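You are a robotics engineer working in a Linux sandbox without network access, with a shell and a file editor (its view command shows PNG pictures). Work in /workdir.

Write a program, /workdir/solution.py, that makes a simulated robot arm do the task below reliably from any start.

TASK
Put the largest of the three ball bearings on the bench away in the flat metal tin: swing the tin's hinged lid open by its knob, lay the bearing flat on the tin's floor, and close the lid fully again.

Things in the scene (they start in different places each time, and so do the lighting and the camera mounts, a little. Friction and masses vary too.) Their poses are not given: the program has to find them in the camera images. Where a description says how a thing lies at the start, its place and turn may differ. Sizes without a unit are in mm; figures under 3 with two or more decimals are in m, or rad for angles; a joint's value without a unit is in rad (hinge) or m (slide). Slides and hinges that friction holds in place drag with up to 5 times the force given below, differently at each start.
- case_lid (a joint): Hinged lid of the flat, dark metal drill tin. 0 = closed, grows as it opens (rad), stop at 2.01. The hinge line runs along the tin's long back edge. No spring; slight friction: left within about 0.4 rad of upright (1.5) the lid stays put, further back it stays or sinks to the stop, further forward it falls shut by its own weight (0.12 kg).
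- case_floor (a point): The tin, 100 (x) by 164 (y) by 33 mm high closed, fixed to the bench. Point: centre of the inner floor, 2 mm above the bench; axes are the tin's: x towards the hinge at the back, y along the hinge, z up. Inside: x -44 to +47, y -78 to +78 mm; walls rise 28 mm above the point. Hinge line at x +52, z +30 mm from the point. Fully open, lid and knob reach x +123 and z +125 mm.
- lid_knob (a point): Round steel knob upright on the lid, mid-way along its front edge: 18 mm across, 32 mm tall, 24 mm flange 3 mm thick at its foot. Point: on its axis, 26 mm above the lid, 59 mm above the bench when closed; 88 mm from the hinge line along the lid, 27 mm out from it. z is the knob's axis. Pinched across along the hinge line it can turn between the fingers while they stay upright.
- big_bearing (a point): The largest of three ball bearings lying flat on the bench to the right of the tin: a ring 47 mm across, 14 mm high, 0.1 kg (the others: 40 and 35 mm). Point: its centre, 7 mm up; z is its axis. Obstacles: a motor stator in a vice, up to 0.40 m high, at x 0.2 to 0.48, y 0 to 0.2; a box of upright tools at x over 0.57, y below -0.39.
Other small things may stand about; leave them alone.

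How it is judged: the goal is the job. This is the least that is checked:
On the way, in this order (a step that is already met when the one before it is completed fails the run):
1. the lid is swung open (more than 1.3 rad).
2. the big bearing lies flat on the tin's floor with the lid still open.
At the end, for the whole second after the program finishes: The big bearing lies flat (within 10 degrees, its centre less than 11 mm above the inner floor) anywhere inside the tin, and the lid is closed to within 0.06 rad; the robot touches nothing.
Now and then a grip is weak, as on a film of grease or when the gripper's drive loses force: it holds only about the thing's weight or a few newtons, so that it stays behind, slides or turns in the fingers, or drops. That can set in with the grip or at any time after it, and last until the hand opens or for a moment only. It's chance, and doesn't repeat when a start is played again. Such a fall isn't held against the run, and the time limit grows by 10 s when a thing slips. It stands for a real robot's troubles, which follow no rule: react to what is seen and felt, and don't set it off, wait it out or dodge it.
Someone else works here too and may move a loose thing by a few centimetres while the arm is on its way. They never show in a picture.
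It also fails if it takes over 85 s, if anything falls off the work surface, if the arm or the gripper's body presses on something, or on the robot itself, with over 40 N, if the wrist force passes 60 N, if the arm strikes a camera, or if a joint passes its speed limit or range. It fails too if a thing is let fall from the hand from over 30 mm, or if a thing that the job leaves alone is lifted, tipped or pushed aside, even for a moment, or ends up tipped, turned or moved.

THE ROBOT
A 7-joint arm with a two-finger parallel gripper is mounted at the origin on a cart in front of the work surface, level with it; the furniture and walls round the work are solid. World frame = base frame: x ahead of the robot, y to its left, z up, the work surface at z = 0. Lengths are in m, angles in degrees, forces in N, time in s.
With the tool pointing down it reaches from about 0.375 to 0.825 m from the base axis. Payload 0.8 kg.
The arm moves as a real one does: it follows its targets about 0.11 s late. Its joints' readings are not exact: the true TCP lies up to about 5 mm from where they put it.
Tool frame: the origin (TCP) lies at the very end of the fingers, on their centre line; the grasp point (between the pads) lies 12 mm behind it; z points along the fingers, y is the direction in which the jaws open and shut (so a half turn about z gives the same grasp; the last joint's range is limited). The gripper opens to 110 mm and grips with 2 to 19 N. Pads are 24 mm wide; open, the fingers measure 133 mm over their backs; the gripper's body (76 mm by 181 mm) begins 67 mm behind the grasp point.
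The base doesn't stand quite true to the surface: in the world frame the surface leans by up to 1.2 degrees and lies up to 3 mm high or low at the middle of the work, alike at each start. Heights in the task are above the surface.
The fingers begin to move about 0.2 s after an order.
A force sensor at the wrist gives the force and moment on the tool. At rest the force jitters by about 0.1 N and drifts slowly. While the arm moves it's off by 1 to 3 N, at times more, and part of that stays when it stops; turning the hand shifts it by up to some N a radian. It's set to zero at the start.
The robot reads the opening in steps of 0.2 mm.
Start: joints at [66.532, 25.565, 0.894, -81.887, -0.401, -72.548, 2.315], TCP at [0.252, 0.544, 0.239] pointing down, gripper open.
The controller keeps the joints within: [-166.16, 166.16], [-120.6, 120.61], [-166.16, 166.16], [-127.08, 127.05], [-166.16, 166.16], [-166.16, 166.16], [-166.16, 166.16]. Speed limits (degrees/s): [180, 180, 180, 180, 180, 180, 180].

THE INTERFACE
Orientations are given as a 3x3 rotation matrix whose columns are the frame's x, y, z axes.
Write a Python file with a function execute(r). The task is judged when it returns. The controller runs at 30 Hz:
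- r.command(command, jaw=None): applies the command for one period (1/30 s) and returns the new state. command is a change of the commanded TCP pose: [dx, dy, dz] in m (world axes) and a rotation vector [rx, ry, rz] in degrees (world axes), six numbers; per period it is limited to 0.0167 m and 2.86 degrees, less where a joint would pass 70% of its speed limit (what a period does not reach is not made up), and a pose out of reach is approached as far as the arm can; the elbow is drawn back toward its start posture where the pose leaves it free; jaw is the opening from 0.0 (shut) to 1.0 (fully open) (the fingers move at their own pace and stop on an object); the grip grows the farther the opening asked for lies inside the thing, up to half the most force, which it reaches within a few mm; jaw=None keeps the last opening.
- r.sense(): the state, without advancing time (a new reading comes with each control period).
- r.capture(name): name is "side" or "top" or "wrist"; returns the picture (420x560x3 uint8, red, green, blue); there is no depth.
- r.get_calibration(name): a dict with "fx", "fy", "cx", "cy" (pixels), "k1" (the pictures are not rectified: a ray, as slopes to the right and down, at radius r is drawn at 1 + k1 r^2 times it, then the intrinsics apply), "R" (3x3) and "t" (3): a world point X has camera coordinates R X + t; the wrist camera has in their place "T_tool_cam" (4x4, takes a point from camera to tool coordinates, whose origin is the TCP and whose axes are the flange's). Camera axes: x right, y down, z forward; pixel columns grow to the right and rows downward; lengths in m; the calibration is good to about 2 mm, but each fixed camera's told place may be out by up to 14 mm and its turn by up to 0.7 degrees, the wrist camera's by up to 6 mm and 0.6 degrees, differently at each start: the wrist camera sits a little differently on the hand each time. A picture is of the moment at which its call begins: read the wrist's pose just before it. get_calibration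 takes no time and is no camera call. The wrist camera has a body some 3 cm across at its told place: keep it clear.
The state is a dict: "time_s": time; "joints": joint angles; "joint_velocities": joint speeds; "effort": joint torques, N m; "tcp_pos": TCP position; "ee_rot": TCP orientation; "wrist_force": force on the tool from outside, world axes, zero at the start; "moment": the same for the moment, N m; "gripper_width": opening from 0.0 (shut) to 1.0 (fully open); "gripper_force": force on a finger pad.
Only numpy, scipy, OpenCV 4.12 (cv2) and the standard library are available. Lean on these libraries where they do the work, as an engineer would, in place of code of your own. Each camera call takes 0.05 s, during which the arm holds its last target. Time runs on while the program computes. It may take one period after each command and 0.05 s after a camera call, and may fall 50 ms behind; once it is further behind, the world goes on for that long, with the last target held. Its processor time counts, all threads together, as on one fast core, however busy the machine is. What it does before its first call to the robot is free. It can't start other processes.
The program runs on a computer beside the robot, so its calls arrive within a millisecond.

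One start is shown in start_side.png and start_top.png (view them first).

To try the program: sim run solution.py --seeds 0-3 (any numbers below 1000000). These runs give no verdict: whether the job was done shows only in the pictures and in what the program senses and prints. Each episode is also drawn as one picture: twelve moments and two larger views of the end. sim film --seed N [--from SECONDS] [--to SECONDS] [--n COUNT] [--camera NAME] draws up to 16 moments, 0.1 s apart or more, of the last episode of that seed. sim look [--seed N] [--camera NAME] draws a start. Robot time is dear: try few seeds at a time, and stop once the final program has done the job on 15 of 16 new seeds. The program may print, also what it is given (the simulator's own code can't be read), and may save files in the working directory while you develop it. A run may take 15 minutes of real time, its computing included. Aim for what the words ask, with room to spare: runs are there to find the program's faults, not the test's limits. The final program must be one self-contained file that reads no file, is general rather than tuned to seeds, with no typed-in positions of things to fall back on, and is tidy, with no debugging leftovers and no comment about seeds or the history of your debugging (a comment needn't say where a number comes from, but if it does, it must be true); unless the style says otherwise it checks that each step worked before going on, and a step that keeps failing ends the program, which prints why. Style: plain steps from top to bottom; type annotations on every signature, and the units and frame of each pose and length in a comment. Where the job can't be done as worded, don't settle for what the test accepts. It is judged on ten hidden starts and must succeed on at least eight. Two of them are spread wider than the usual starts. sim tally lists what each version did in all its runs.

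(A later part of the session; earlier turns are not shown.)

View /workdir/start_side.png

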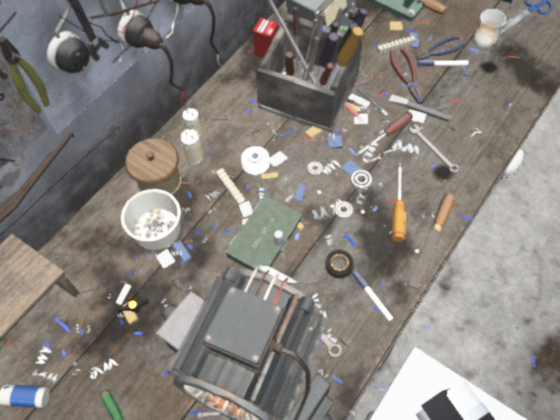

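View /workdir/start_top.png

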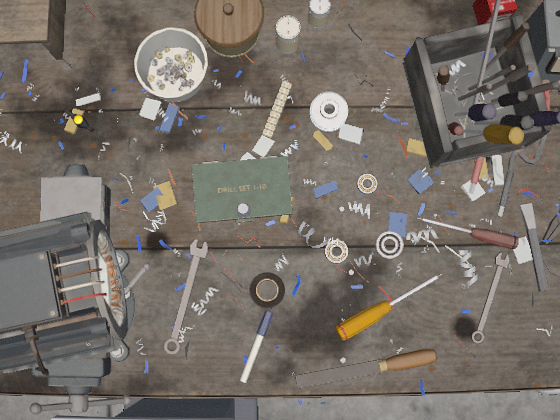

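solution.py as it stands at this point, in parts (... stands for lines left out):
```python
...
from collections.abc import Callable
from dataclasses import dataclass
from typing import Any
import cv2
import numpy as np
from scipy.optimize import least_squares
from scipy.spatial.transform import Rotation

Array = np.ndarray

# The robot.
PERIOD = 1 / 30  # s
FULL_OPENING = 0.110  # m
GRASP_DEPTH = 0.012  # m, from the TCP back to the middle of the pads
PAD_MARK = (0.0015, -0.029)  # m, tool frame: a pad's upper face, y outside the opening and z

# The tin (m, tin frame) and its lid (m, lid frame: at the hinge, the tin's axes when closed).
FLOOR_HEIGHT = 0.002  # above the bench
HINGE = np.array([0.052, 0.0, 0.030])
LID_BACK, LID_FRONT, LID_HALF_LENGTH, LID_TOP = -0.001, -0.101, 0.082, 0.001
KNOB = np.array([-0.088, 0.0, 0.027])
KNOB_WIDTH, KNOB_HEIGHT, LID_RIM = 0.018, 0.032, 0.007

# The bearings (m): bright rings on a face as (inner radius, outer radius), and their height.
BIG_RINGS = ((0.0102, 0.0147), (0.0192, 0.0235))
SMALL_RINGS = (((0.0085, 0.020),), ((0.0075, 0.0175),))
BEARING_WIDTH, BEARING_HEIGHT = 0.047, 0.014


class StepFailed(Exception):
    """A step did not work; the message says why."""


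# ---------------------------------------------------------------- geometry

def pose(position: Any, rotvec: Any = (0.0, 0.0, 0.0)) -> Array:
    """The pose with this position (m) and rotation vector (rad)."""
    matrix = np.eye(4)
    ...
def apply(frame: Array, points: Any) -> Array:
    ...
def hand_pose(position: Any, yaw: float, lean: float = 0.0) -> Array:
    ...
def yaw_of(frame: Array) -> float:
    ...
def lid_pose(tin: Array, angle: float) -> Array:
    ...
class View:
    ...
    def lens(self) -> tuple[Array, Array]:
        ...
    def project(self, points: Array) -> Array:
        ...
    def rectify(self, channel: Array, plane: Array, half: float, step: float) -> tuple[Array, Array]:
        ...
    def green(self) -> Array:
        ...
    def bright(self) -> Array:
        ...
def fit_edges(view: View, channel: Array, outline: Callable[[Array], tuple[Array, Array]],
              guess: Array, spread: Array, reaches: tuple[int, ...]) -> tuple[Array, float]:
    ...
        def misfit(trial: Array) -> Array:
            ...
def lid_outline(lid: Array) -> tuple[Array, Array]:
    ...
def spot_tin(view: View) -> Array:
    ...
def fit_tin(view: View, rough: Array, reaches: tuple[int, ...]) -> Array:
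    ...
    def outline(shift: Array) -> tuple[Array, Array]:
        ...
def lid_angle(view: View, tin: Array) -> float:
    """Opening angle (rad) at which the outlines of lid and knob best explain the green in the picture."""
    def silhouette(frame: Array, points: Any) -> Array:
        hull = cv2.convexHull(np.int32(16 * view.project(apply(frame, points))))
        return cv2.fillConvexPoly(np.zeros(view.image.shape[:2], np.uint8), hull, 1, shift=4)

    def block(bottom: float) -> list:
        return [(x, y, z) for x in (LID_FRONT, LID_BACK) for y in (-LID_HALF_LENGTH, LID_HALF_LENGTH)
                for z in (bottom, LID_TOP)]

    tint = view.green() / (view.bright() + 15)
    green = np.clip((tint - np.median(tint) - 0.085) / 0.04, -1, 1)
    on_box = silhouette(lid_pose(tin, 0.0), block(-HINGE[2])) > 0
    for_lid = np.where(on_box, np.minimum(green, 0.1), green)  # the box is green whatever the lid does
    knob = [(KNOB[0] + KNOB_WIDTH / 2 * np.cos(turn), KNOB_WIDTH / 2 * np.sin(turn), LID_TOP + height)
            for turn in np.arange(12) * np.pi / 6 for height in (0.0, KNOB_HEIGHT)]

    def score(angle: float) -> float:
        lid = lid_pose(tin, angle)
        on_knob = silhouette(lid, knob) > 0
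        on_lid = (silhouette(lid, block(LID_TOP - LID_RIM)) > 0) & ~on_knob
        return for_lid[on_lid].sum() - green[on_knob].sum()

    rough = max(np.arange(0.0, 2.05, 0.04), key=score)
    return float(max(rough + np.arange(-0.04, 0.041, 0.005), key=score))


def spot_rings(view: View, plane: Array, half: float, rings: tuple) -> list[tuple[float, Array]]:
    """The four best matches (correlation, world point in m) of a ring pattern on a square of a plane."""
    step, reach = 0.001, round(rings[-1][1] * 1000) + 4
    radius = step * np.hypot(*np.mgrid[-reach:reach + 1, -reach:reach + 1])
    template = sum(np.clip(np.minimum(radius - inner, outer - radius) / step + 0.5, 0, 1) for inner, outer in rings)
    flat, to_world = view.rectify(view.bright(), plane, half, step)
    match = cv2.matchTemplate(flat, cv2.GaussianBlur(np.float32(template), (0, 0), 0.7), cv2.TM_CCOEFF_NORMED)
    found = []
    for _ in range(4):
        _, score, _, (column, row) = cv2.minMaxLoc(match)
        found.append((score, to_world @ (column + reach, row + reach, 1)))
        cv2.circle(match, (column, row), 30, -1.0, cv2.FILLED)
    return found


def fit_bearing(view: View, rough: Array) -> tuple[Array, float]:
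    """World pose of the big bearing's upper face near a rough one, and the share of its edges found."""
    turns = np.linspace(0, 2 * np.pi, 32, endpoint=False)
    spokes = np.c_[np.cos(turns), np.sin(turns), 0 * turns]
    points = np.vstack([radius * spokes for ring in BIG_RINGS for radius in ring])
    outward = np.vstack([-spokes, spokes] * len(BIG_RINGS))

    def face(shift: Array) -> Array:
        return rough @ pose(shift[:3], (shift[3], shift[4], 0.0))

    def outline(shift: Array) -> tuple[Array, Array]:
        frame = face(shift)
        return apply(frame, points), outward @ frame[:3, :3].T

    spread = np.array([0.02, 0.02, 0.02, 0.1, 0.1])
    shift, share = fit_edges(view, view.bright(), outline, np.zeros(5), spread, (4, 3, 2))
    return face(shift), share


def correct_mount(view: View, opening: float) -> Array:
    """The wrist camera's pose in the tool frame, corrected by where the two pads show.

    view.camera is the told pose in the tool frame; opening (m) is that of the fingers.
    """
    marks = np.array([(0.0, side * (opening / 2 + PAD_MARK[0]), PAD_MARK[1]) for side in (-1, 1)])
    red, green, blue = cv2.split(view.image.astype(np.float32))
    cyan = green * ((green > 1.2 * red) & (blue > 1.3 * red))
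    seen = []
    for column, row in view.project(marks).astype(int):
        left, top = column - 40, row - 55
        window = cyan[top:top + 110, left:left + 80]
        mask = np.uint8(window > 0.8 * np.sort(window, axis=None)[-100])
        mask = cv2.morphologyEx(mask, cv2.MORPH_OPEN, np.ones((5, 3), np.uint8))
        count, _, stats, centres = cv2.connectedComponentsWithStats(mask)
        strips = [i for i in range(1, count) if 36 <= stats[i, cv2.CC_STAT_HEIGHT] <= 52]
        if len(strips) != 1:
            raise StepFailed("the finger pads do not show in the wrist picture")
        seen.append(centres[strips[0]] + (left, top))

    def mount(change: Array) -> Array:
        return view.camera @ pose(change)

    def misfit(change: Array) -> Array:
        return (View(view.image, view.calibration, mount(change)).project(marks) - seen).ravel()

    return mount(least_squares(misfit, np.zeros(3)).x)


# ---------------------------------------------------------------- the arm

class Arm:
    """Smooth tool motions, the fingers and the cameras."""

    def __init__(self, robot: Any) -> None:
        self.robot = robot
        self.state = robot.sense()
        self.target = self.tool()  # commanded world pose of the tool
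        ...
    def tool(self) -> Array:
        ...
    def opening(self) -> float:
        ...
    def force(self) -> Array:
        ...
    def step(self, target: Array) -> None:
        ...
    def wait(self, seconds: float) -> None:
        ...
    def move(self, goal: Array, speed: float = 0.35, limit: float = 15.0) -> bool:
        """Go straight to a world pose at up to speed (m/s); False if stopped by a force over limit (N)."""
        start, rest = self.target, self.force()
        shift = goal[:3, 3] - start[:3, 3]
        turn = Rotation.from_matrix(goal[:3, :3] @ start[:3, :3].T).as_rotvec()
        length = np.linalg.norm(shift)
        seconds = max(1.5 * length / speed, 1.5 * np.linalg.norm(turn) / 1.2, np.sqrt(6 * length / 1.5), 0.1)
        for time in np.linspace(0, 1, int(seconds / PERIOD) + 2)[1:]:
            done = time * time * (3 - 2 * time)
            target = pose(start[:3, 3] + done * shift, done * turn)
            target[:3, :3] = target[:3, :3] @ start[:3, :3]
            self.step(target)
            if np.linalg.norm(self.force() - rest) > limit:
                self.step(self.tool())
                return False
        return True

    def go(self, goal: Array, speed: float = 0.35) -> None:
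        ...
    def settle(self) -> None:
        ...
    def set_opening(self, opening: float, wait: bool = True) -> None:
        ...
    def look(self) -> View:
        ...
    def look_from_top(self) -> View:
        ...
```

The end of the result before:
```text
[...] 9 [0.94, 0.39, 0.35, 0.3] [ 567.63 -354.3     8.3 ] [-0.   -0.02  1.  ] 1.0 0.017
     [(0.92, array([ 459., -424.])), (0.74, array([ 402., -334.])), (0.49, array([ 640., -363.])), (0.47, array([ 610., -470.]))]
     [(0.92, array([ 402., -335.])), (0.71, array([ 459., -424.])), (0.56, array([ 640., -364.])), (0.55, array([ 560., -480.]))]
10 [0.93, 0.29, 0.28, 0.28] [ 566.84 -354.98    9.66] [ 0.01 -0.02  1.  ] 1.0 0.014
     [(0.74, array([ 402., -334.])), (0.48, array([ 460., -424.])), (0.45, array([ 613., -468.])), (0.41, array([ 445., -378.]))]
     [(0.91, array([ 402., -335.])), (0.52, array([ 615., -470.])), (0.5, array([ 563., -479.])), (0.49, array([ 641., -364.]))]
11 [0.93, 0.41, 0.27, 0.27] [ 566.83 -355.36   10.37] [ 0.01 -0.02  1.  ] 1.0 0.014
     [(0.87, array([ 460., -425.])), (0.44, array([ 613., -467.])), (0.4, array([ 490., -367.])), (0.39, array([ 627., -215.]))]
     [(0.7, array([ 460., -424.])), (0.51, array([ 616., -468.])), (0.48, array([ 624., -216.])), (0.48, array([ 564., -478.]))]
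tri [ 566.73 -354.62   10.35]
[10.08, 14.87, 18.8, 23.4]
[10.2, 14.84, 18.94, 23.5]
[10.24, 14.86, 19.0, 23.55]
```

```bash
cd /workdir; python3 - <<'E'
s=open('solution.py').read()
s=s.replace("((0.0102, 0.0147), (0.0192, 0.0235))","((0.0102, 0.01485), (0.01895, 0.0235))")
s=s.replace('''    rough = max(np.arange(0.0, 2.05, 0.04), key=score)
    return float(max(rough + np.arange(-0.04, 0.041, 0.005), key=score))
''','''    rough = max(np.arange(0.0, 2.05, 0.04), key=score)
    if rough > 0.2:
        return float(max(rough + np.arange(-0.04, 0.041, 0.005), key=score))
    fine, _ = fit_edges(view, view.green(), lambda angle: lid_outline(lid_pose(tin, angle[0])),
                        np.array([rough]), np.array([1.0]), (4, 2))
    return float(fine[0])
''')
s=s.replace('''

class StepFailed''','''
# Fixed obstacles as (lowest corner, highest corner), m, world frame.
STATOR = ((0.2, 0.0, 0.0), (0.48, 0.2, 0.40))
TOOL_BOX = ((0.57, -1.0, -1.0), (1.0, -0.39, 1.0))

# The plan.
OPEN_ANGLE = 1.75  # rad: the lid stays put here and is clear of the hand
SHUT_ANGLE = 0.025  # rad: the most that counts as closed
LID_LOOKOUT = (-0.02, -0.04, 0.165)  # m, tin frame: TCP place from which the lid shows at any angle
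PLACE = (-0.002, -0.026, 0.0)  # m, tin frame: where the bearing goes, on the side away from the vice
KNOB_OPENING, BEARING_OPENING = 0.042, 0.066  # m
TRIES = 4


class StepFailed''',1)
s=s.replace('''# ---------------------------------------------------------------- the arm
''','''# ---------------------------------------------------------------- room for the hand

@dataclass
class Scene:
    """What the hand must keep clear of."""
    tin: Array  # world pose
    angle: float  # of the lid, rad
    neighbours: list[Array]  # world points (m) on top of the smaller bearings


def box_distance(points: Array, low: Any, high: Any) -> float:
    """Least distance (m) from points to an axis-aligned box; negative inside it."""
    beyond = np.maximum(np.asarray(low) - points, points - np.asarray(high))
    return float((np.linalg.norm(np.maximum(beyond, 0), axis=1) + np.minimum(beyond.max(axis=1), 0)).min())


def hand_points(mount: Array) -> Array:
    """Points (m, tool frame) on the fingers opened for the bearing, the gripper's body and the camera."""
    def grid(xs: Any, ys: Any, zs: Any) -> Array:
        return np.stack(np.meshgrid(xs, ys, zs), axis=-1).reshape(-1, 3)

    width, pad, cube = np.linspace(-0.013, 0.013, 5), BEARING_OPENING / 2, (-0.016, 0.0, 0.016)
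    finger = np.vstack([grid(width, (pad, pad + 0.006, pad + 0.012), (0.0, -0.014, -0.028)),
                        grid(width, (pad, pad + 0.02), -0.045), grid(width, (pad + 0.02, pad + 0.045), -0.062)])
    body = grid(np.linspace(-0.038, 0.038, 7), np.linspace(-0.091, 0.091, 17), (-0.079, -0.105, -0.13))
    return np.vstack([finger, finger * (1, -1, 1), body, grid(cube, cube, cube) + mount[:3, 3]])


def clearance(points: Array, scene: Scene) -> float:
    """Least distance (m) from world points to the tin's walls, its lid and the smaller bearings."""
    in_tin = apply(np.linalg.inv(scene.tin), points)
    in_lid = apply(np.linalg.inv(lid_pose(scene.tin, scene.angle)), points)
    walls = [((-0.05, -0.082), (-0.044, 0.082)), ((0.047, -0.082), (0.054, 0.082)),
             ((-0.05, -0.082), (0.05, -0.078)), ((-0.05, 0.078), (0.05, 0.082))]
    gaps = [box_distance(in_tin, (*low, -0.1), (*high, 0.028)) for low, high in walls]
    gaps.append(box_distance(in_lid, (-0.104, -LID_HALF_LENGTH, -LID_RIM), (0.0, LID_HALF_LENGTH, LID_TOP)))
    gaps.append(box_distance(in_lid, (-0.1, -0.012, 0.0), (-0.076, 0.012, LID_TOP + KNOB_HEIGHT)))
    for top in scene.neighbours:
        beside = np.linalg.norm((points - top)[:, :2], axis=1) - SMALL_RINGS[0][0][1]
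        gaps.append(float(np.maximum(beside, points[:, 2] - top[2]).min()))
    return min(gaps)


def grasp_pose(face: Array, yaw: float, lean: float) -> Array:
    """World pose of the tool that grips the bearing (face: its top's pose), fingertips just off the bench."""
    centre = apply(face, (0.0, 0.0, -BEARING_HEIGHT / 2))
    tip_height = 0.0018 + 0.012 * np.sin(lean) - BEARING_HEIGHT / 2
    hand = hand_pose(centre, yaw, lean)
    return hand @ pose((0.0, 0.0, -tip_height / np.cos(lean)))


def choose_grasp(face: Array, scene: Scene, hand: Array) -> tuple[float, float]:
    """Yaw and lean (rad) of the roomiest grasp; hand holds the hand's points (m, tool frame)."""
    def room(choice: tuple[float, float]) -> float:
        return clearance(apply(grasp_pose(face, *choice), hand), scene)

    def merit(choice: tuple[float, float]) -> float:
        grasp = grasp_pose(face, *choice)
        fixed = min(box_distance(apply(grasp, hand), *box) for box in (STATOR, TOOL_BOX))
        askew = abs(grasp[:3, 1] @ face[:3, 2])
        effort = 0.002 * abs(choice[0] - yaw_of(scene.tin)) + 0.015 * choice[1]
        return min(room(choice), 0.018) + 0.1 * min(fixed, 0.0) - 0.05 * max(askew - 0.06, 0.0) - effort

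    yaws = yaw_of(scene.tin) + np.radians(np.arange(-100, 101, 10))
    best = max(((float(yaw), lean) for yaw in yaws for lean in (0.12, 0.35)), key=merit)
    if room(best) < 0.001:
        raise StepFailed("there is no room for the hand round the bearing")
    return best


def raised(frame: Array, height: float) -> Array:
    """The same pose, height (m) further up."""
    return pose((0.0, 0.0, height)) @ frame


def between(start: Array, goal: Array, share: float) -> Array:
    """The pose this share of the straight way from start to goal."""
    turn = Rotation.from_matrix(start[:3, :3].T @ goal[:3, :3]).as_rotvec()
    result = start @ pose((0.0, 0.0, 0.0), share * turn)
    result[:3, 3] += share * (goal - start)[:3, 3]
    return result


def choose_route(grasp: Array, place: Array, scene: Scene, hand: Array) -> list[Array]:
    """World poses that carry the bearing from grasp to above place, as low as there is room for."""
    def room(route: list[Array]) -> float:
        return min(clearance(apply(between(start, goal, share), hand), scene)
                   for start, goal in zip(route, route[1:]) for share in np.linspace(0, 1, 12))

    def at_height(frame: Array, height: float) -> Array:
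        return raised(frame, place[2, 3] + height - frame[2, 3])

    beside_tin = pose(scene.tin[:3, :3] @ (-0.02, -0.13, 0.0)) @ place
    routes = [[at_height(frame, height) for frame in way] for height in (0.05, 0.08)
              for way in ([grasp, place], [grasp, beside_tin, place])]
    return max(routes, key=lambda route: min(room(route), 0.015))


# ---------------------------------------------------------------- the arm
''')
s=s.replace('''        shift = goal[:3, 3] - start[:3, 3]
        turn = Rotation.from_matrix(goal[:3, :3] @ start[:3, :3].T).as_rotvec()
        length = np.linalg.norm(shift)
        seconds = max(1.5 * length / speed, 1.5 * np.linalg.norm(turn) / 1.2, np.sqrt(6 * length / 1.5), 0.1)
        for time in np.linspace(0, 1, int(seconds / PERIOD) + 2)[1:]:
            done = time * time * (3 - 2 * time)
            target = pose(start[:3, 3] + done * shift, done * turn)
            target[:3, :3] = target[:3, :3] @ start[:3, :3]
            self.step(target)
''','''        length = np.linalg.norm((goal - start)[:3, 3])
        turn = Rotation.from_matrix(start[:3, :3].T @ goal[:3, :3]).magnitude()
        for share in ramp(max(1.5 * length / speed, 1.5 * turn / TURN_SPEED, np.sqrt(6 * length / ACCELERATION))):
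            self.step(between(start, goal, share))
''')
s=s.replace('''class Arm:''','''def ramp(seconds: float) -> Array:
    """One share of the way per period, rising smoothly to 1; its top rate is 1.5 times the mean."""
    time = np.linspace(0, 1, int(seconds / PERIOD) + 3)[1:]
    return time * time * (3 - 2 * time)


class Arm:''')
s=s.replace("FULL_OPENING = 0.110","TURN_SPEED, ACCELERATION = 1.2, 1.5  # rad/s, m/s^2\nFULL_OPENING = 0.110")
s+='''

# ---------------------------------------------------------------- the steps

def report(arm: Arm, message: str) -> None:
    """Print a line of progress."""
    print(f"{arm.state['time_s']:5.1f} s  {message}")


def locate_tin(arm: Arm, rough: Array) -> Array:
    """Cross the stator, correct the wrist camera's mount and return the tin's world pose."""
    height = STATOR[1][2] + 0.06
    lookout = hand_pose(apply(rough, LID_LOOKOUT), yaw_of(rough))
    lookout[1, 3] = min(lookout[1, 3], STATOR[0][1] - 0.13)
    crossed = raised(lookout, height - lookout[2, 3])
    crossed[0, 3] = max(crossed[0, 3], 0.53)
    arm.go(raised(arm.target, height - arm.target[2, 3]))
    arm.go(crossed, 0.45)
    arm.go(lookout)
    view = arm.look()
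    arm.mount = correct_mount(View(view.image, arm.wrist, arm.mount), arm.opening())
    view.camera = arm.tool() @ arm.mount
    tin = fit_tin(view, rough, (30, 12, 4, 2))
    return fit_tin(look_at_lid(arm, tin), tin, (4, 2))


def look_at_lid(arm: Arm, tin: Array) -> View:
    """Rise clear of the lid and take a wrist picture of the whole tin."""
    lookout = hand_pose(apply(tin, LID_LOOKOUT), yaw_of(tin))
    if arm.target[2, 3] < lookout[2, 3] - 0.02:
        arm.go(raised(arm.target, lookout[2, 3] - 0.01 - arm.target[2, 3]))
    arm.set_opening(FULL_OPENING, wait=False)
    arm.go(lookout)
    return arm.look()


def knob_grasp(tin: Array, angle: float) -> Array:
    """World pose of the upright tool with the knob between its pads at this lid angle (rad)."""
    return raised(hand_pose(apply(lid_pose(tin, angle), KNOB), yaw_of(tin)), -GRASP_DEPTH)


def swing_lid(arm: Arm, tin: Array, start: float, goal: float) -> None:
    """Pinch the knob, take the lid from one angle to another (rad) and let go."""
    grasp = knob_grasp(tin, start)
    arm.set_opening(KNOB_OPENING, wait=False)
    arm.go(raised(grasp, 0.045))
    arm.settle()
    if not arm.move(grasp, 0.08, limit=8.0):
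        report(arm, "the fingers met something on the way to the knob")
        return
    arm.set_opening(0.0)
    rest = arm.force()
    for share in ramp(0.5 + 1.5 * abs(goal - start)):
        load = np.linalg.norm(arm.force() - rest)
        if abs(arm.opening() - KNOB_WIDTH) > 0.004 or load > 25.0:
            report(arm, f"the hold on the knob failed ({1000 * arm.opening():.0f} mm, {load:.0f} N)")
            arm.step(arm.tool())
            break
        arm.step(knob_grasp(tin, start + share * (goal - start)))
    else:
        arm.wait(0.15)
        if goal == 0.0:
            arm.move(raised(arm.target, -0.005), 0.015, limit=5.0)
    arm.step(arm.tool())
    arm.set_opening(KNOB_OPENING)


def set_lid(arm: Arm, tin: Array, angle: float, goal: float, allowed: tuple[float, float]) -> float:
    """Swing the lid from angle to goal until it is seen in the allowed range; returns its angle (all rad)."""
    for _ in range(TRIES):
        swing_lid(arm, tin, angle, goal)
        angle = lid_angle(look_at_lid(arm, tin), tin)
        report(arm, f"the lid stands at {angle:.3f} rad")
        if allowed[0] <= angle <= allowed[1]:
            return angle
    raise StepFailed(f"the lid would not go to {goal:.2f} rad")


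def find_bearing(view: View, near: Array, half: float) -> Array | None:
    """World pose of the big bearing's top, sought within half (m) of a world point; None if not there.

    A bearing that lies flat is sought first, then one that leans on something.
    """
    tilts = [(0.0, 0.0, 0.0)] + [(0.7 * np.cos(turn), 0.7 * np.sin(turn), 0.0) for turn in np.arange(8) * np.pi / 4]
    for tilt in tilts:
        score, point = spot_rings(view, pose(near, tilt), half, BIG_RINGS)[0]
        if score > 0.5:
            face, share = fit_bearing(view, pose(point, tilt))
            if share > 0.55:
                return face
    return None


def find_neighbours(view: View, face: Array) -> list[Array]:
    """World points (m) on top of the smaller bearings near the big one, whose top has the pose face."""
    plane = pose(face[:3, 3] - (0.0, 0.0, 0.002))
    return [point for rings in SMALL_RINGS for score, point in spot_rings(view, plane, 0.13, rings)
            if score > 0.58 and np.linalg.norm(point - face[:3, 3]) > 0.035]


def spot_bearing(view: View) -> Array:
    """Rough world point (m) of the big bearing's top in a picture from the top camera."""
    score, point = spot_rings(view, pose((0.52, -0.26, BEARING_HEIGHT)), 0.32, BIG_RINGS)[0]
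    if score < 0.5:
        raise StepFailed("the big bearing is not in the top picture")
    return point


def survey_bearing(arm: Arm, scene: Scene, near: Array) -> Array:
    """Look for the bearing from above a world point (m); returns its top's pose and notes its neighbours."""
    for _ in range(2):
        y = np.clip(near[1], TOOL_BOX[1][1] + 0.1 if near[0] > 0.55 else -np.inf, STATOR[0][1] - 0.11)
        lookout = hand_pose((near[0] - 0.045, y, LID_LOOKOUT[2]), 0.0)
        if arm.target[2, 3] < lookout[2, 3] - 0.02:
            arm.go(raised(arm.target, lookout[2, 3] - 0.01 - arm.target[2, 3]))
        arm.set_opening(FULL_OPENING, wait=False)
        arm.go(lookout)
        view = arm.look()
        face = find_bearing(view, near, 0.14)
        if face is not None:
            scene.neighbours = find_neighbours(view, face)
            return face
        report(arm, "the bearing is not where it was; looking from the top camera")
        arm.go(raised(arm.target, 0.2))
        arm.go(hand_pose((0.15, -0.48, arm.target[2, 3]), -1.0))
        arm.settle()
        near = spot_bearing(arm.look_from_top())
    raise StepFailed("the big bearing cannot be found")


def lies_in_tin(face: Array, tin: Array) -> bool:
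    """Whether a bearing whose top has this world pose lies flat on the tin's floor."""
    local = np.linalg.inv(tin) @ face
    x, y, z = local[:3, 3]
    return bool(abs(x) < 0.04 and abs(y) < 0.07 and z < BEARING_HEIGHT + 0.006 and local[2, 2] > np.cos(0.17))


def holds_bearing(arm: Arm) -> bool:
    """Whether the fingers are held apart by something as wide as the big bearing."""
    return abs(arm.opening() - BEARING_WIDTH) < 0.003


def pick_bearing(arm: Arm, scene: Scene, face: Array) -> Array | None:
    """Grip the bearing whose top was seen at the world pose face; returns the grasp pose, None if it failed."""
    hand = hand_points(arm.mount)
    yaw, lean = choose_grasp(face, scene, hand)
    grasp = grasp_pose(face, yaw, lean)
    room = clearance(apply(grasp, hand), scene)
    arm.set_opening(BEARING_OPENING, wait=False)
    arm.go(raised(grasp, arm.target[2, 3] - 0.015 - grasp[2, 3]))
    arm.go(raised(grasp, 0.04), 0.25)
    view = arm.look()
    close_up, share = fit_bearing(view, face)
    scene.neighbours += find_neighbours(view, face)
    grasp = grasp_pose(close_up, yaw, lean)
    if share < 0.5 or clearance(apply(grasp, hand), scene) < min(room - 0.003, 0.005):
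        report(arm, "things have moved round the bearing")
        return None
    report(arm, f"gripping the bearing at yaw {np.degrees(yaw):.0f} deg with {1000 * room:.0f} mm of room")
    if not (arm.move(raised(grasp, 0.012), 0.1, limit=6.0) and arm.move(grasp, 0.04, limit=6.0)):
        report(arm, "the fingers met something on the way to the bearing")
        return None
    arm.set_opening(0.0)
    if not holds_bearing(arm):
        report(arm, f"the fingers closed to {1000 * arm.opening():.0f} mm")
        arm.set_opening(BEARING_OPENING)
        return None
    return grasp


def carry_bearing(arm: Arm, scene: Scene, face: Array, grasp: Array) -> None:
    """Take the gripped bearing to the tin and set it down; face and grasp are world poses at the pick."""
    turned = pose(apply(scene.tin, PLACE), (0.0, 0.0, yaw_of(scene.tin) - yaw_of(grasp)))
    place = turned @ pose(-apply(face, (0.0, 0.0, -BEARING_HEIGHT))) @ grasp
    for waypoint in choose_route(grasp, place, scene, hand_points(arm.mount)):
        arm.go(waypoint, 0.25)
        arm.wait(0.1)
        if not holds_bearing(arm):
            report(arm, "the bearing slipped out")
            return
    arm.settle()
    if arm.move(raised(place, 0.015), 0.08, limit=6.0):
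        arm.move(raised(place, -0.006), 0.022, limit=5.0)
    arm.step(arm.tool())
    arm.set_opening(BEARING_WIDTH + 0.012)


def put_bearing_away(arm: Arm, scene: Scene, near: Array) -> None:
    """Move the bearing, last seen near a world point (m), until it is seen lying flat in the tin."""
    face = survey_bearing(arm, scene, near)
    for _ in range(TRIES + 1):
        grasp = pick_bearing(arm, scene, face)
        if grasp is not None:
            carry_bearing(arm, scene, face, grasp)
        near = np.r_[arm.target[:2, 3], scene.tin[2, 3] + BEARING_HEIGHT]
        face = survey_bearing(arm, scene, near)
        if lies_in_tin(face, scene.tin):
            report(arm, "the bearing lies flat in the tin")
            return
    raise StepFailed("the bearing would not go into the tin")


def execute(r: Any) -> None:
    """Do the job, or print why it could not be done."""
    arm = Arm(r)
    try:
        overview = arm.look_from_top()
        bearing = spot_bearing(overview)
        tin = locate_tin(arm, spot_tin(overview))
        angle = set_lid(arm, tin, 0.0, OPEN_ANGLE, (1.55, 2.1))
        put_bearing_away(arm, Scene(tin, angle, []), bearing)
        angle = lid_angle(look_at_lid(arm, tin), tin)
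        set_lid(arm, tin, angle, 0.0, (-0.1, SHUT_ANGLE))
        report(arm, "done")
    except StepFailed as failure:
        report(arm, f"stopped: {failure}")
'''
open('solution.py','w').write(s)
E
cat > wrap.txt <<'E'


import pickle, os
_execute = execute
class _Spy:
    def __init__(s, r): s.r=r; s.log=[]; s.shots=[]
    def command(s,c,j=None):
        st=s.r.command(c,j); s.log.append(st); return st
    def sense(s): return s.r.sense()
    def get_calibration(s,n): return s.r.get_calibration(n)
    def capture(s,n):
        st=s.r.sense(); im=s.r.capture(n); s.shots.append((n,st,im)); return im
_rec=[]
def _tap(name):
    f=globals()[name]
    def g(*a,**k):
        o=f(*a,**k); _rec.append((name,o)); return o
    globals()[name]=g
for _n in ('correct_mount','fit_tin','fit_bearing','find_neighbours','choose_grasp','lid_angle'): _tap(_n)
def execute(r):
    sp=_Spy(r)
    try: _execute(sp)
    finally:
        np.set_printoptions(precision=1,suppress=True)
        tin=None
        for n,o in _rec:
            if n=='correct_mount': print(' mount',(o-np.array(r.get_calibration('wrist')['T_tool_cam']))[:3,3]*1000)
            if n=='fit_tin': tin=o; print(' tin',o[:3,3]*1000,Rotation.from_matrix(o[:3,:3]).as_euler('ZYX',degrees=True))
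            if n=='fit_bearing': print(' bearing',o[0][:3,3]*1000,'in tin',apply(np.linalg.inv(tin),o[0][:3,3])*1000,'tilt',round(np.degrees(np.arccos(o[0][2,2])),1),round(o[1],2))
        F=np.array([np.linalg.norm(s['wrist_force']) for s in sp.log]); i=F.argmax(); print(' maxF',F[i].round(1),'at',round(sp.log[i]['time_s'],1))
        key='%d_%d'%(tin[0,3]*1000,-tin[1,3]*1000) if tin is not None else 'none'
        print(' key',key)
        pickle.dump(dict(log=sp.log,shots=sp.shots,rec=_rec,cal={n:r.get_calibration(n) for n in ('top','wrist')}),open('data/run_%s.pkl'%key,'wb'))
E
cat solution.py wrap.txt > trial.py; sim run trial.py --seeds 0-1
```

```text
seed 0: ran (35.68 s)
  peaks (forces smoothed over 0.04 s; joint_speed as a share of its limit): {'wrist_N': 11.02, 'joint_speed': 0.25}
  printed:
     13.9 s  the lid stands at 1.805 rad
     16.8 s  gripping the bearing at yaw -21 deg with 50 mm of room
     25.2 s  the bearing lies flat in the tin
     34.3 s  the lid stands at 0.001 rad
     34.3 s  done
     mount [ 2.1 -2.8  1.5]
     tin [ 539.3 -115.2    3.4] [-11.   -0.1   1. ]
     tin [ 539.2 -115.2    3.2] [-11.1  -0.2   1. ]
     bearing [ 567.  -354.9    8.8] in tin [  73.3 -229.8    9.3] tilt 1.1 1.0
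     bearing [ 567.2 -355.1   10.8] in tin [  73.6 -229.9   11.3] tilt 1.4 1.0
     bearing [ 533.4 -138.7   14.8] in tin [ -1.1 -24.1  11.9] tilt 0.6 1.0
     maxF 11.9 at 30.3
     key 539_115
seed 1: ran (36.28 s)
  peaks (forces smoothed over 0.04 s; joint_speed as a share of its limit): {'wrist_N': 10.2, 'joint_speed': 0.38}
  printed:
     13.9 s  the lid stands at 1.800 rad
     17.5 s  gripping the bearing at yaw -50 deg with 23 mm of room
     25.5 s  the bearing lies flat in the tin
     34.9 s  the lid stands at 0.022 rad
     34.9 s  done
     mount [1.1 3.  0.8]
     tin [577.2 -66.2   2.7] [10.2 -0.   1.6]
     tin [577.1 -66.2   2.8] [10.1 -0.2  1.5]
     bearing [ 453.6 -239.1   12.5] in tin [-151.9 -148.2   14.2] tilt 0.4 1.0
     bearing [ 453.8 -238.3   13.7] in tin [-151.7 -147.4   15.3] tilt 1.1 1.0
     bearing [579.  -91.7  14.9] in tin [ -2.5 -25.1  12.7] tilt 0.5 1.0
     maxF 11.0 at 19.1
     key 577_66
seed 0 drawn, picture: /workdir/pics/film_5_0.png
seed 1 drawn, picture: /workdir/pics/film_5_1.png
2 run
```

View /workdir/pics/film_5_1.png

```bash
cd /workdir; cat > show.py <<'E'
import sys,pickle,cv2,numpy as np
import matplotlib
E
cat > show.py <<'E'
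import sys,pickle,cv2,numpy as np
d=pickle.load(open(f'data/run_{sys.argv[1]}.pkl','rb'))
ims=[]
for n,s,im in d['shots']:
    if n=='top' and s['time_s']<1: continue
    im=im[...,::-1].copy();cv2.putText(im,'%.1f'%s['time_s'],(5,20),0,.7,(0,255,255),2);ims.append(im)
while len(ims)%4: ims.append(ims[0]*0)
W=2240;P=np.full((420,W,3),255,np.uint8);L=d['log'];t=np.array([s['time_s'] for s in L]);x=t/t[-1]*(W-1)
def pl(v,c): cv2.polylines(P,[np.int32(np.c_[x,300-v])],False,c,1)
F=np.array([s['wrist_force'] for s in L])
for k in range(-10,30,5): cv2.line(P,(0,300-k*10),(W,300-k*10),(225,225,225),1)
for k in range(0,int(t[-1]),2): cv2.putText(P,str(k),(int(k/t[-1]*W),415),0,.5,(0,0,0),1)
for i,c in enumerate(((0,0,255),(0,160,0),(255,0,0))): pl(F[:,i]*10,c)
pl(np.array([s['gripper_width']*220 for s in L]),(0,0,0));pl(np.array([s['tcp_pos'][2]*1000 for s in L]),(200,0,200));pl(np.array([s['gripper_force']*10 for s in L]),(0,160,220))
cv2.imwrite('m.png',np.vstack([np.hstack(ims[i:i+4]) for i in range(0,len(ims),4)]+[P]))
E
python3 show.py 577_66
```

View /workdir/m.png

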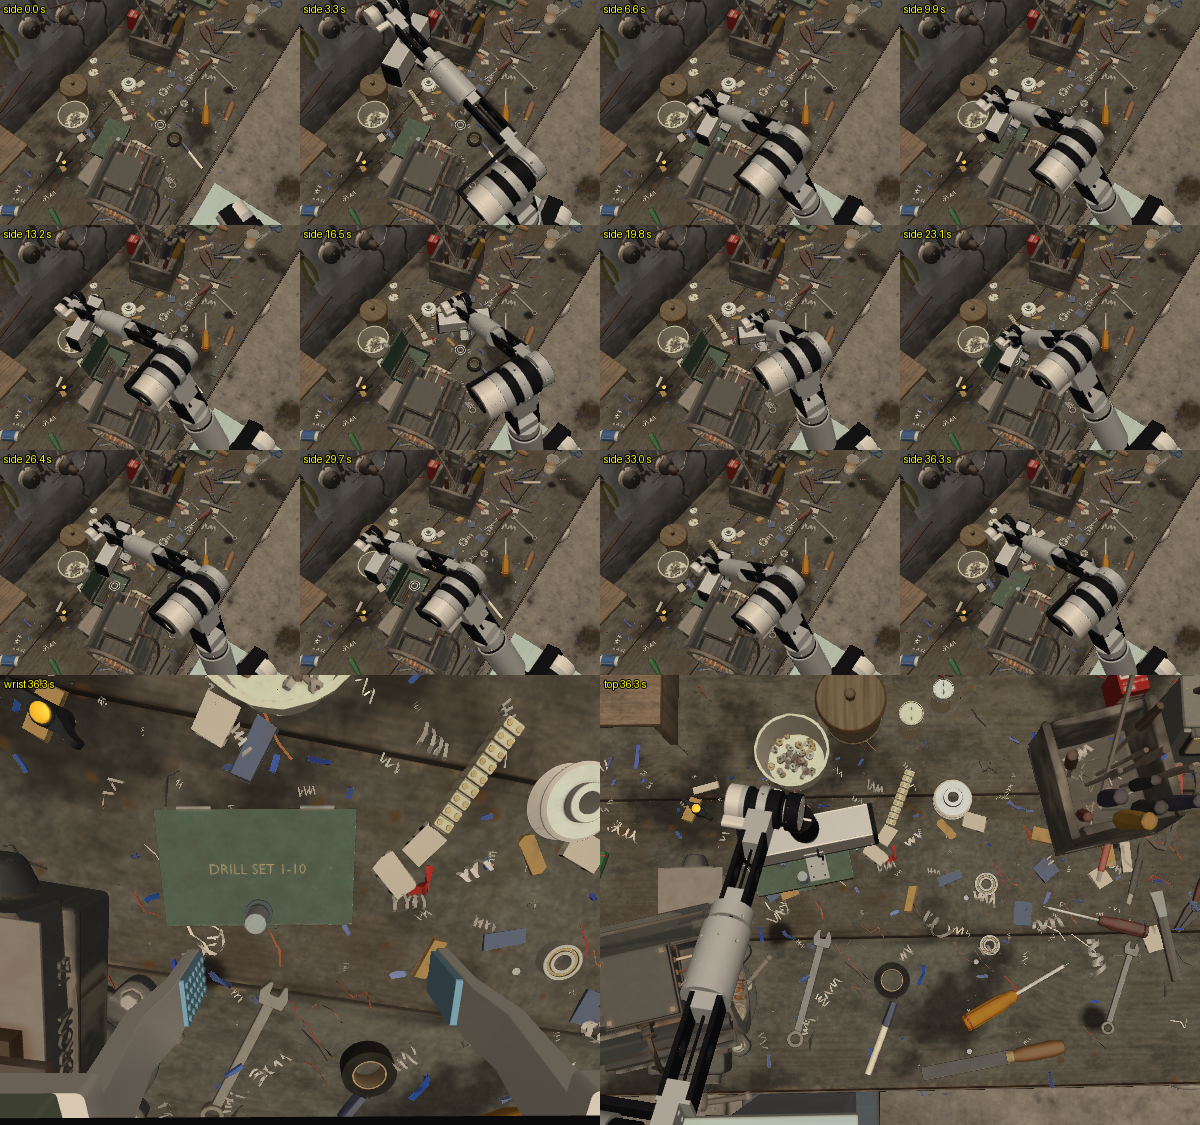

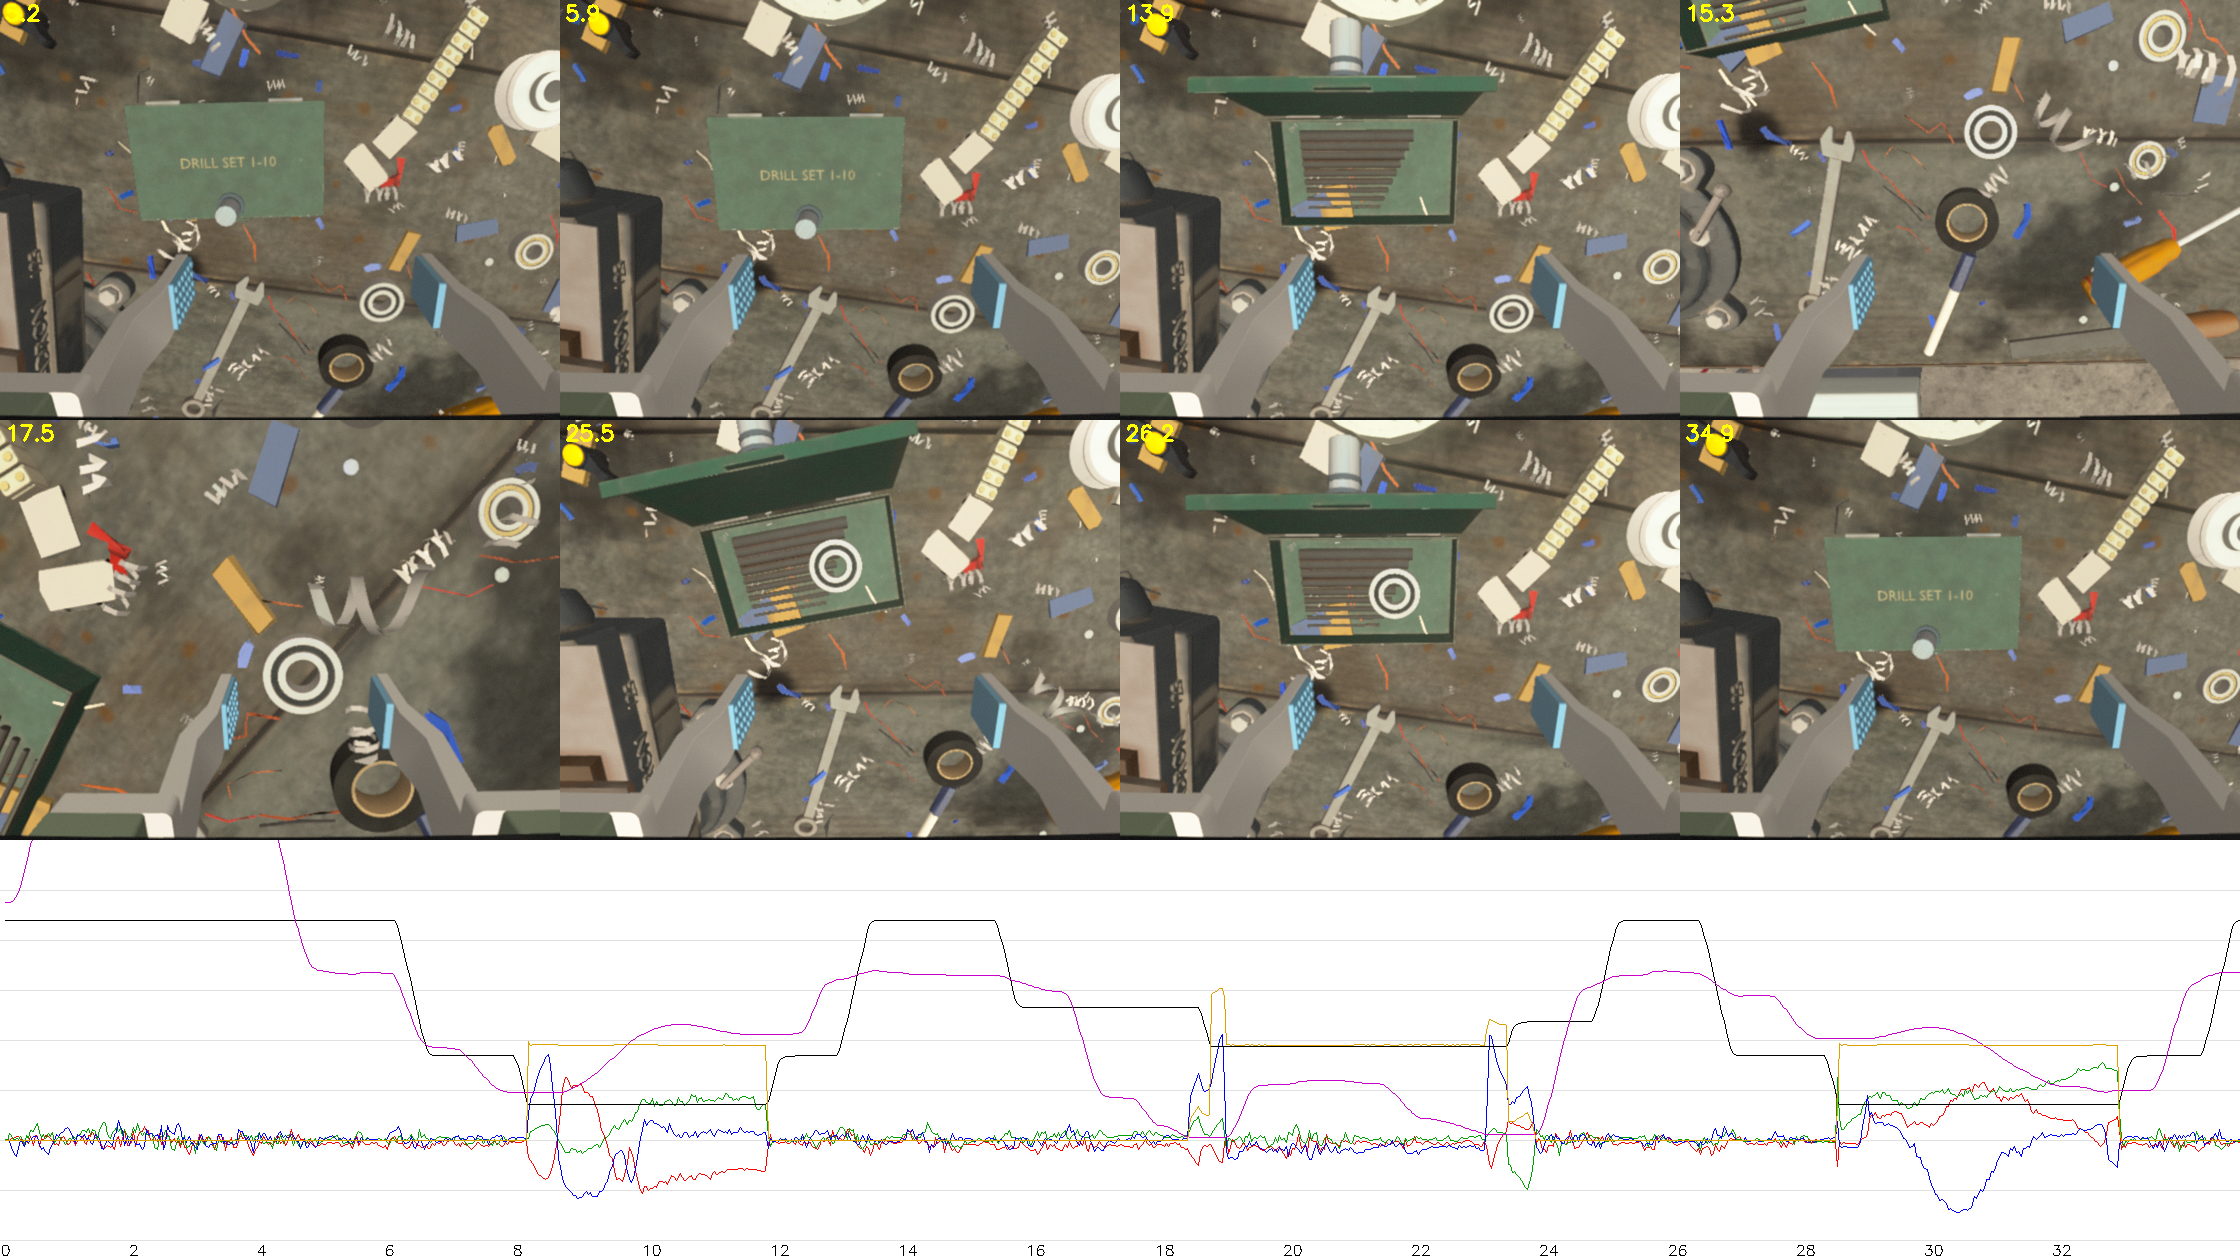

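```bash
cd /workdir; cat > lg.py <<'E'
import sys,pickle,numpy as np
np.set_printoptions(precision=1,suppress=True)
d=pickle.load(open(f'data/run_{sys.argv[1]}.pkl','rb'))
tin=[o for n,o in d['rec'] if n=='fit_tin'][-1];Ti=np.linalg.inv(tin)
for a,b in zip(sys.argv[2::2],sys.argv[3::2]):
  for s in d['log'][::2]:
    if float(a)<s['time_s']<float(b): print(round(s['time_s'],2),(Ti[:3,:3]@s['tcp_pos']+Ti[:3,3])*1000,s['wrist_force']@tin[:3,:3],round(s['gripper_width']*110,1),round(s['gripper_force'],1))
  print()
E
python3 lg.py 577_66 7.5 8.7 17.9 19.1 31.7 33.3; python3 lg.py 539_115 31.3 32.7
python3 - <<'E'
from solution import *
import pickle
for k in ('577_66','539_115'):
    d=pickle.load(open(f'data/run_{k}.pkl','rb'));tin=[o for n,o in d['rec'] if n=='fit_tin'][-1];M=d['rec'][0][1]
    for i in (1,2,-1):
        n,s,im=d['shots'][i];P=pose(s['tcp_pos']);P[:3,:3]=s['ee_rot'];v=View(im,d['cal']['wrist'],P@M)
        D=np.linalg.inv(tin)@fit_tin(v,tin,(4,2));print(lid_angle(v,tin),(D[:3,3]*1000).round(2),Rotation.from_matrix(D[:3,:3]).as_rotvec().round(4))
E
```

```text
7.52 [-36.5  -0.8  63.6] [-0.6  0.1  0.4] 42.1 0.0
7.58 [-36.7  -0.8  58.8] [-0.5  0.1  0.1] 42.1 0.0
7.65 [-36.9  -0.9  54.3] [-0.4 -0.4  0.1] 42.1 0.0
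7.72 [-37.   -0.9  50.6] [-0.2  0.1  0.3] 42.1 0.0
7.78 [-37.2  -0.9  47.7] [-0.4 -0.3  0.3] 42.1 0.0
7.85 [-37.2  -0.9  45.9] [-0.5  0.4 -0.2] 42.1 0.0
7.92 [-37.1  -0.9  45.2] [-0.5 -0.  -0. ] 42.1 0.0
7.98 [-37.   -1.   45.2] [-0.3 -0.1  0.2] 42.1 0.0
8.05 [-36.9  -1.   45.1] [-0.2  0.1  0.1] 40.4 0.0
8.12 [-37.  -1.  45.] [-0.3 -0.   0.3] 33.2 0.0
8.18 [-37.1  -0.9  44.8] [-0.1 -0.   0.2] 24.3 0.0
8.25 [-37.1  -0.6  44.7] [-1.7  0.5  2.6] 17.9 9.9
8.32 [-37.1  -0.6  44.7] [-2.2  1.5  4.7] 17.9 9.5
8.38 [-37.   -0.7  44.7] [-3.   2.   6.2] 17.9 9.5
8.45 [-37.1  -0.6  44.6] [-3.3  2.3  7.2] 17.9 9.5
8.52 [-37.1  -0.7  44.6] [-3.6  2.4  8.2] 17.9 9.5
8.58 [-37.1  -0.6  44.6] [-3.   2.1  7.4] 17.9 9.5
8.65 [-37.1  -0.6  44.7] [-1.6  1.2  3.7] 17.9 9.5

17.93 [-151.8 -147.4   24.4] [-0.4  1.1 -0.2] 66.0 0.0
18.0 [-152.4 -147.2   19.5] [-0.6  0.5 -0.2] 66.0 0.0
18.07 [-152.7 -147.1   16.6] [-0.3  0.8 -0.2] 66.0 0.0
18.13 [-152.5 -147.3   15.7] [-0.5  0.6  0.1] 66.0 0.0
18.2 [-152.1 -147.5   14.8] [-0.3  0.3  0.4] 66.0 0.0
18.27 [-151.8 -147.6   13.3] [-0.3  0.4  0.3] 66.0 0.0
18.33 [-151.8 -147.6   11. ] [-0.2  0.4  0.1] 66.0 0.0
18.4 [-152.  -147.5    8.6] [-0.3  0.3 -0. ] 66.0 0.0
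18.47 [-152.1 -147.4    6.4] [-0.7  0.4  0.2] 66.0 0.0
18.53 [-152.2 -147.3    4.9] [-0.8  0.6  0.2] 66.0 0.0
18.6 [-152.2 -147.4    4.5] [-1.4  2.1  4.9] 66.0 2.5
18.67 [-152.2 -147.4    4.5] [-1.9  2.6  6. ] 66.0 3.1
18.73 [-151.9 -147.5    4.5] [-1.   1.9  5.9] 64.4 2.9
18.8 [-151.6 -147.8    4.5] [-0.4  0.8  4.8] 57.4 2.5
18.87 [-151.6 -148.1    4.5] [-0.3  0.6  5.2] 48.3 2.5
18.93 [-151.6 -148.1    4.5] [-0.8  1.3  6.9] 46.6 14.7
19.0 [-151.6 -148.2    4.5] [-1.4  2.1  8.8] 46.6 15.0
19.07 [-151.6 -148.1    4.5] [-1.8  2.8 10.5] 46.6 15.2

31.77 [-29.6  -0.5  59.6] [ 3.9  4.5 -0.1] 17.9 9.5
31.83 [-30.7  -0.5  57.4] [3.6 5.  0.3] 17.9 9.5
31.9 [-31.6  -0.6  55.4] [3.4 4.9 0.1] 17.9 9.5
31.97 [-32.3  -0.6  53.8] [3.2 5.5 0.3] 17.9 9.5
32.03 [-32.8  -0.6  52.6] [3.1 5.2 0.4] 17.9 9.5
32.1 [-33.2  -0.6  51.6] [3.1 5.5 0.1] 17.9 9.5
32.17 [-33.4  -0.6  51. ] [3.1 5.6 0.4] 17.9 9.5
32.23 [-33.5  -0.6  50.7] [3.  5.7 0.4] 17.9 9.5
32.3 [-33.5  -0.6  50.6] [3.  5.9 0.4] 17.9 9.5
32.37 [-33.5  -0.6  50.6] [3.  6.2 0.4] 17.9 9.5
32.43 [-33.6  -0.7  50.4] [2.4 6.8 0.7] 17.9 9.5
32.5 [-33.8  -0.7  49.7] [2.2 6.8 0.8] 17.9 9.5
32.57 [-34.2  -0.7  48.9] [1.9 6.8 0.8] 17.9 9.5
32.63 [-34.5  -0.7  47.8] [1.5 7.  1. ] 17.9 9.5
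32.7 [-34.9  -0.7  46.8] [1.1 7.2 1.3] 17.9 9.5
32.77 [-35.1  -0.7  45.9] [0.7 7.6 1.4] 17.9 9.5
32.83 [-35.4  -0.8  45.3] [1.  7.5 0.9] 17.9 9.5
32.9 [-35.3  -0.7  45.5] [ 3.   6.6 -2.1] 17.9 9.5
32.97 [-35.   -0.7  46.4] [ 3.1  6.5 -2.5] 17.9 9.5
33.03 [-34.9  -0.7  46.6] [ 3.5  6.3 -2.9] 17.9 9.5
33.1 [-35.9  -2.7  46.8] [-0.9  0.3 -0.2] 22.7 0.0
33.17 [-37.   -5.2  47.1] [-0.7  0.   0.2] 30.9 0.0
33.23 [-37.2  -5.6  47.2] [-0.4  0.2  0.3] 38.8 0.0

31.37 [-29.4  -1.3  61.7] [ 4.1 -1.4 -0.1] 17.7 9.5
31.43 [-31.2  -1.3  58.2] [ 4.2 -2.   0.4] 17.7 9.5
31.5 [-32.7  -1.4  55. ] [ 3.6 -1.6  0.5] 17.7 9.5
31.57 [-33.8  -1.4  52.4] [ 3.8 -2.   0.5] 17.7 9.5
31.63 [-34.6  -1.4  50.2] [ 3.6 -2.   0.7] 17.7 9.5
31.7 [-35.3  -1.5  48.5] [ 3.8 -2.3  0.5] 17.7 9.5
31.77 [-35.7  -1.5  47.3] [ 3.6 -2.4  0.5] 17.7 9.5
31.83 [-35.9  -1.4  46.5] [ 3.6 -2.8  0.5] 17.7 9.5
31.9 [-36.1  -1.4  46. ] [ 3.5 -3.3  0.4] 17.7 9.5
31.97 [-36.1  -1.4  45.9] [ 3.4 -3.6  0.7] 17.7 9.5
32.03 [-36.2  -1.4  45.9] [ 3.4 -3.8  1. ] 17.7 9.5
32.1 [-36.1  -1.4  45.8] [ 2.8 -3.9  2.8] 17.7 9.5
32.17 [-36.1  -1.4  45.8] [ 1.3 -3.7  6.9] 17.7 9.5
32.23 [-36.1  -1.5  45.7] [ 0.8 -2.8  8.7] 17.7 9.5
32.3 [-36.1  -1.5  45.7] [ 1.4 -2.4  8.4] 17.7 9.5
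32.37 [-36.2  -1.4  45.7] [ 1.3 -2.2  8.3] 17.7 9.5
32.43 [-36.1  -1.4  45.7] [ 1.7 -2.4  7.6] 17.7 9.5
32.5 [-37.4  -0.6  45.1] [ 0.5 -0.1  0.3] 22.7 0.0
32.57 [-37.9  -0.3  44.8] [ 0.4 -0.5 -0. ] 30.9 0.0
32.63 [-37.9  -0.2  44.9] [ 0.9 -0.7  0.1] 38.8 0.0

-0.004051662240790772 [ 0.1  -0.05 -0.05] [0.0012 0.0019 0.001 ]
-0.0008057022771649263 [ 0.07 -0.    0.04] [-0.0009 -0.002   0.0003]
0.02218708162614804 [-0.57  0.12  1.18] [0.0012 0.0175 0.0002]
0.00045257623248664533 [0.07 0.02 0.13] [ 0.0003 -0.0004  0.0007]
-0.00035284738731657323 [ 0.03 -0.    0.02] [-0.     -0.0011 -0.0002]
0.0010469097759791082 [-0.05  0.04  0.01] [-0.0001  0.     -0.0008]
```

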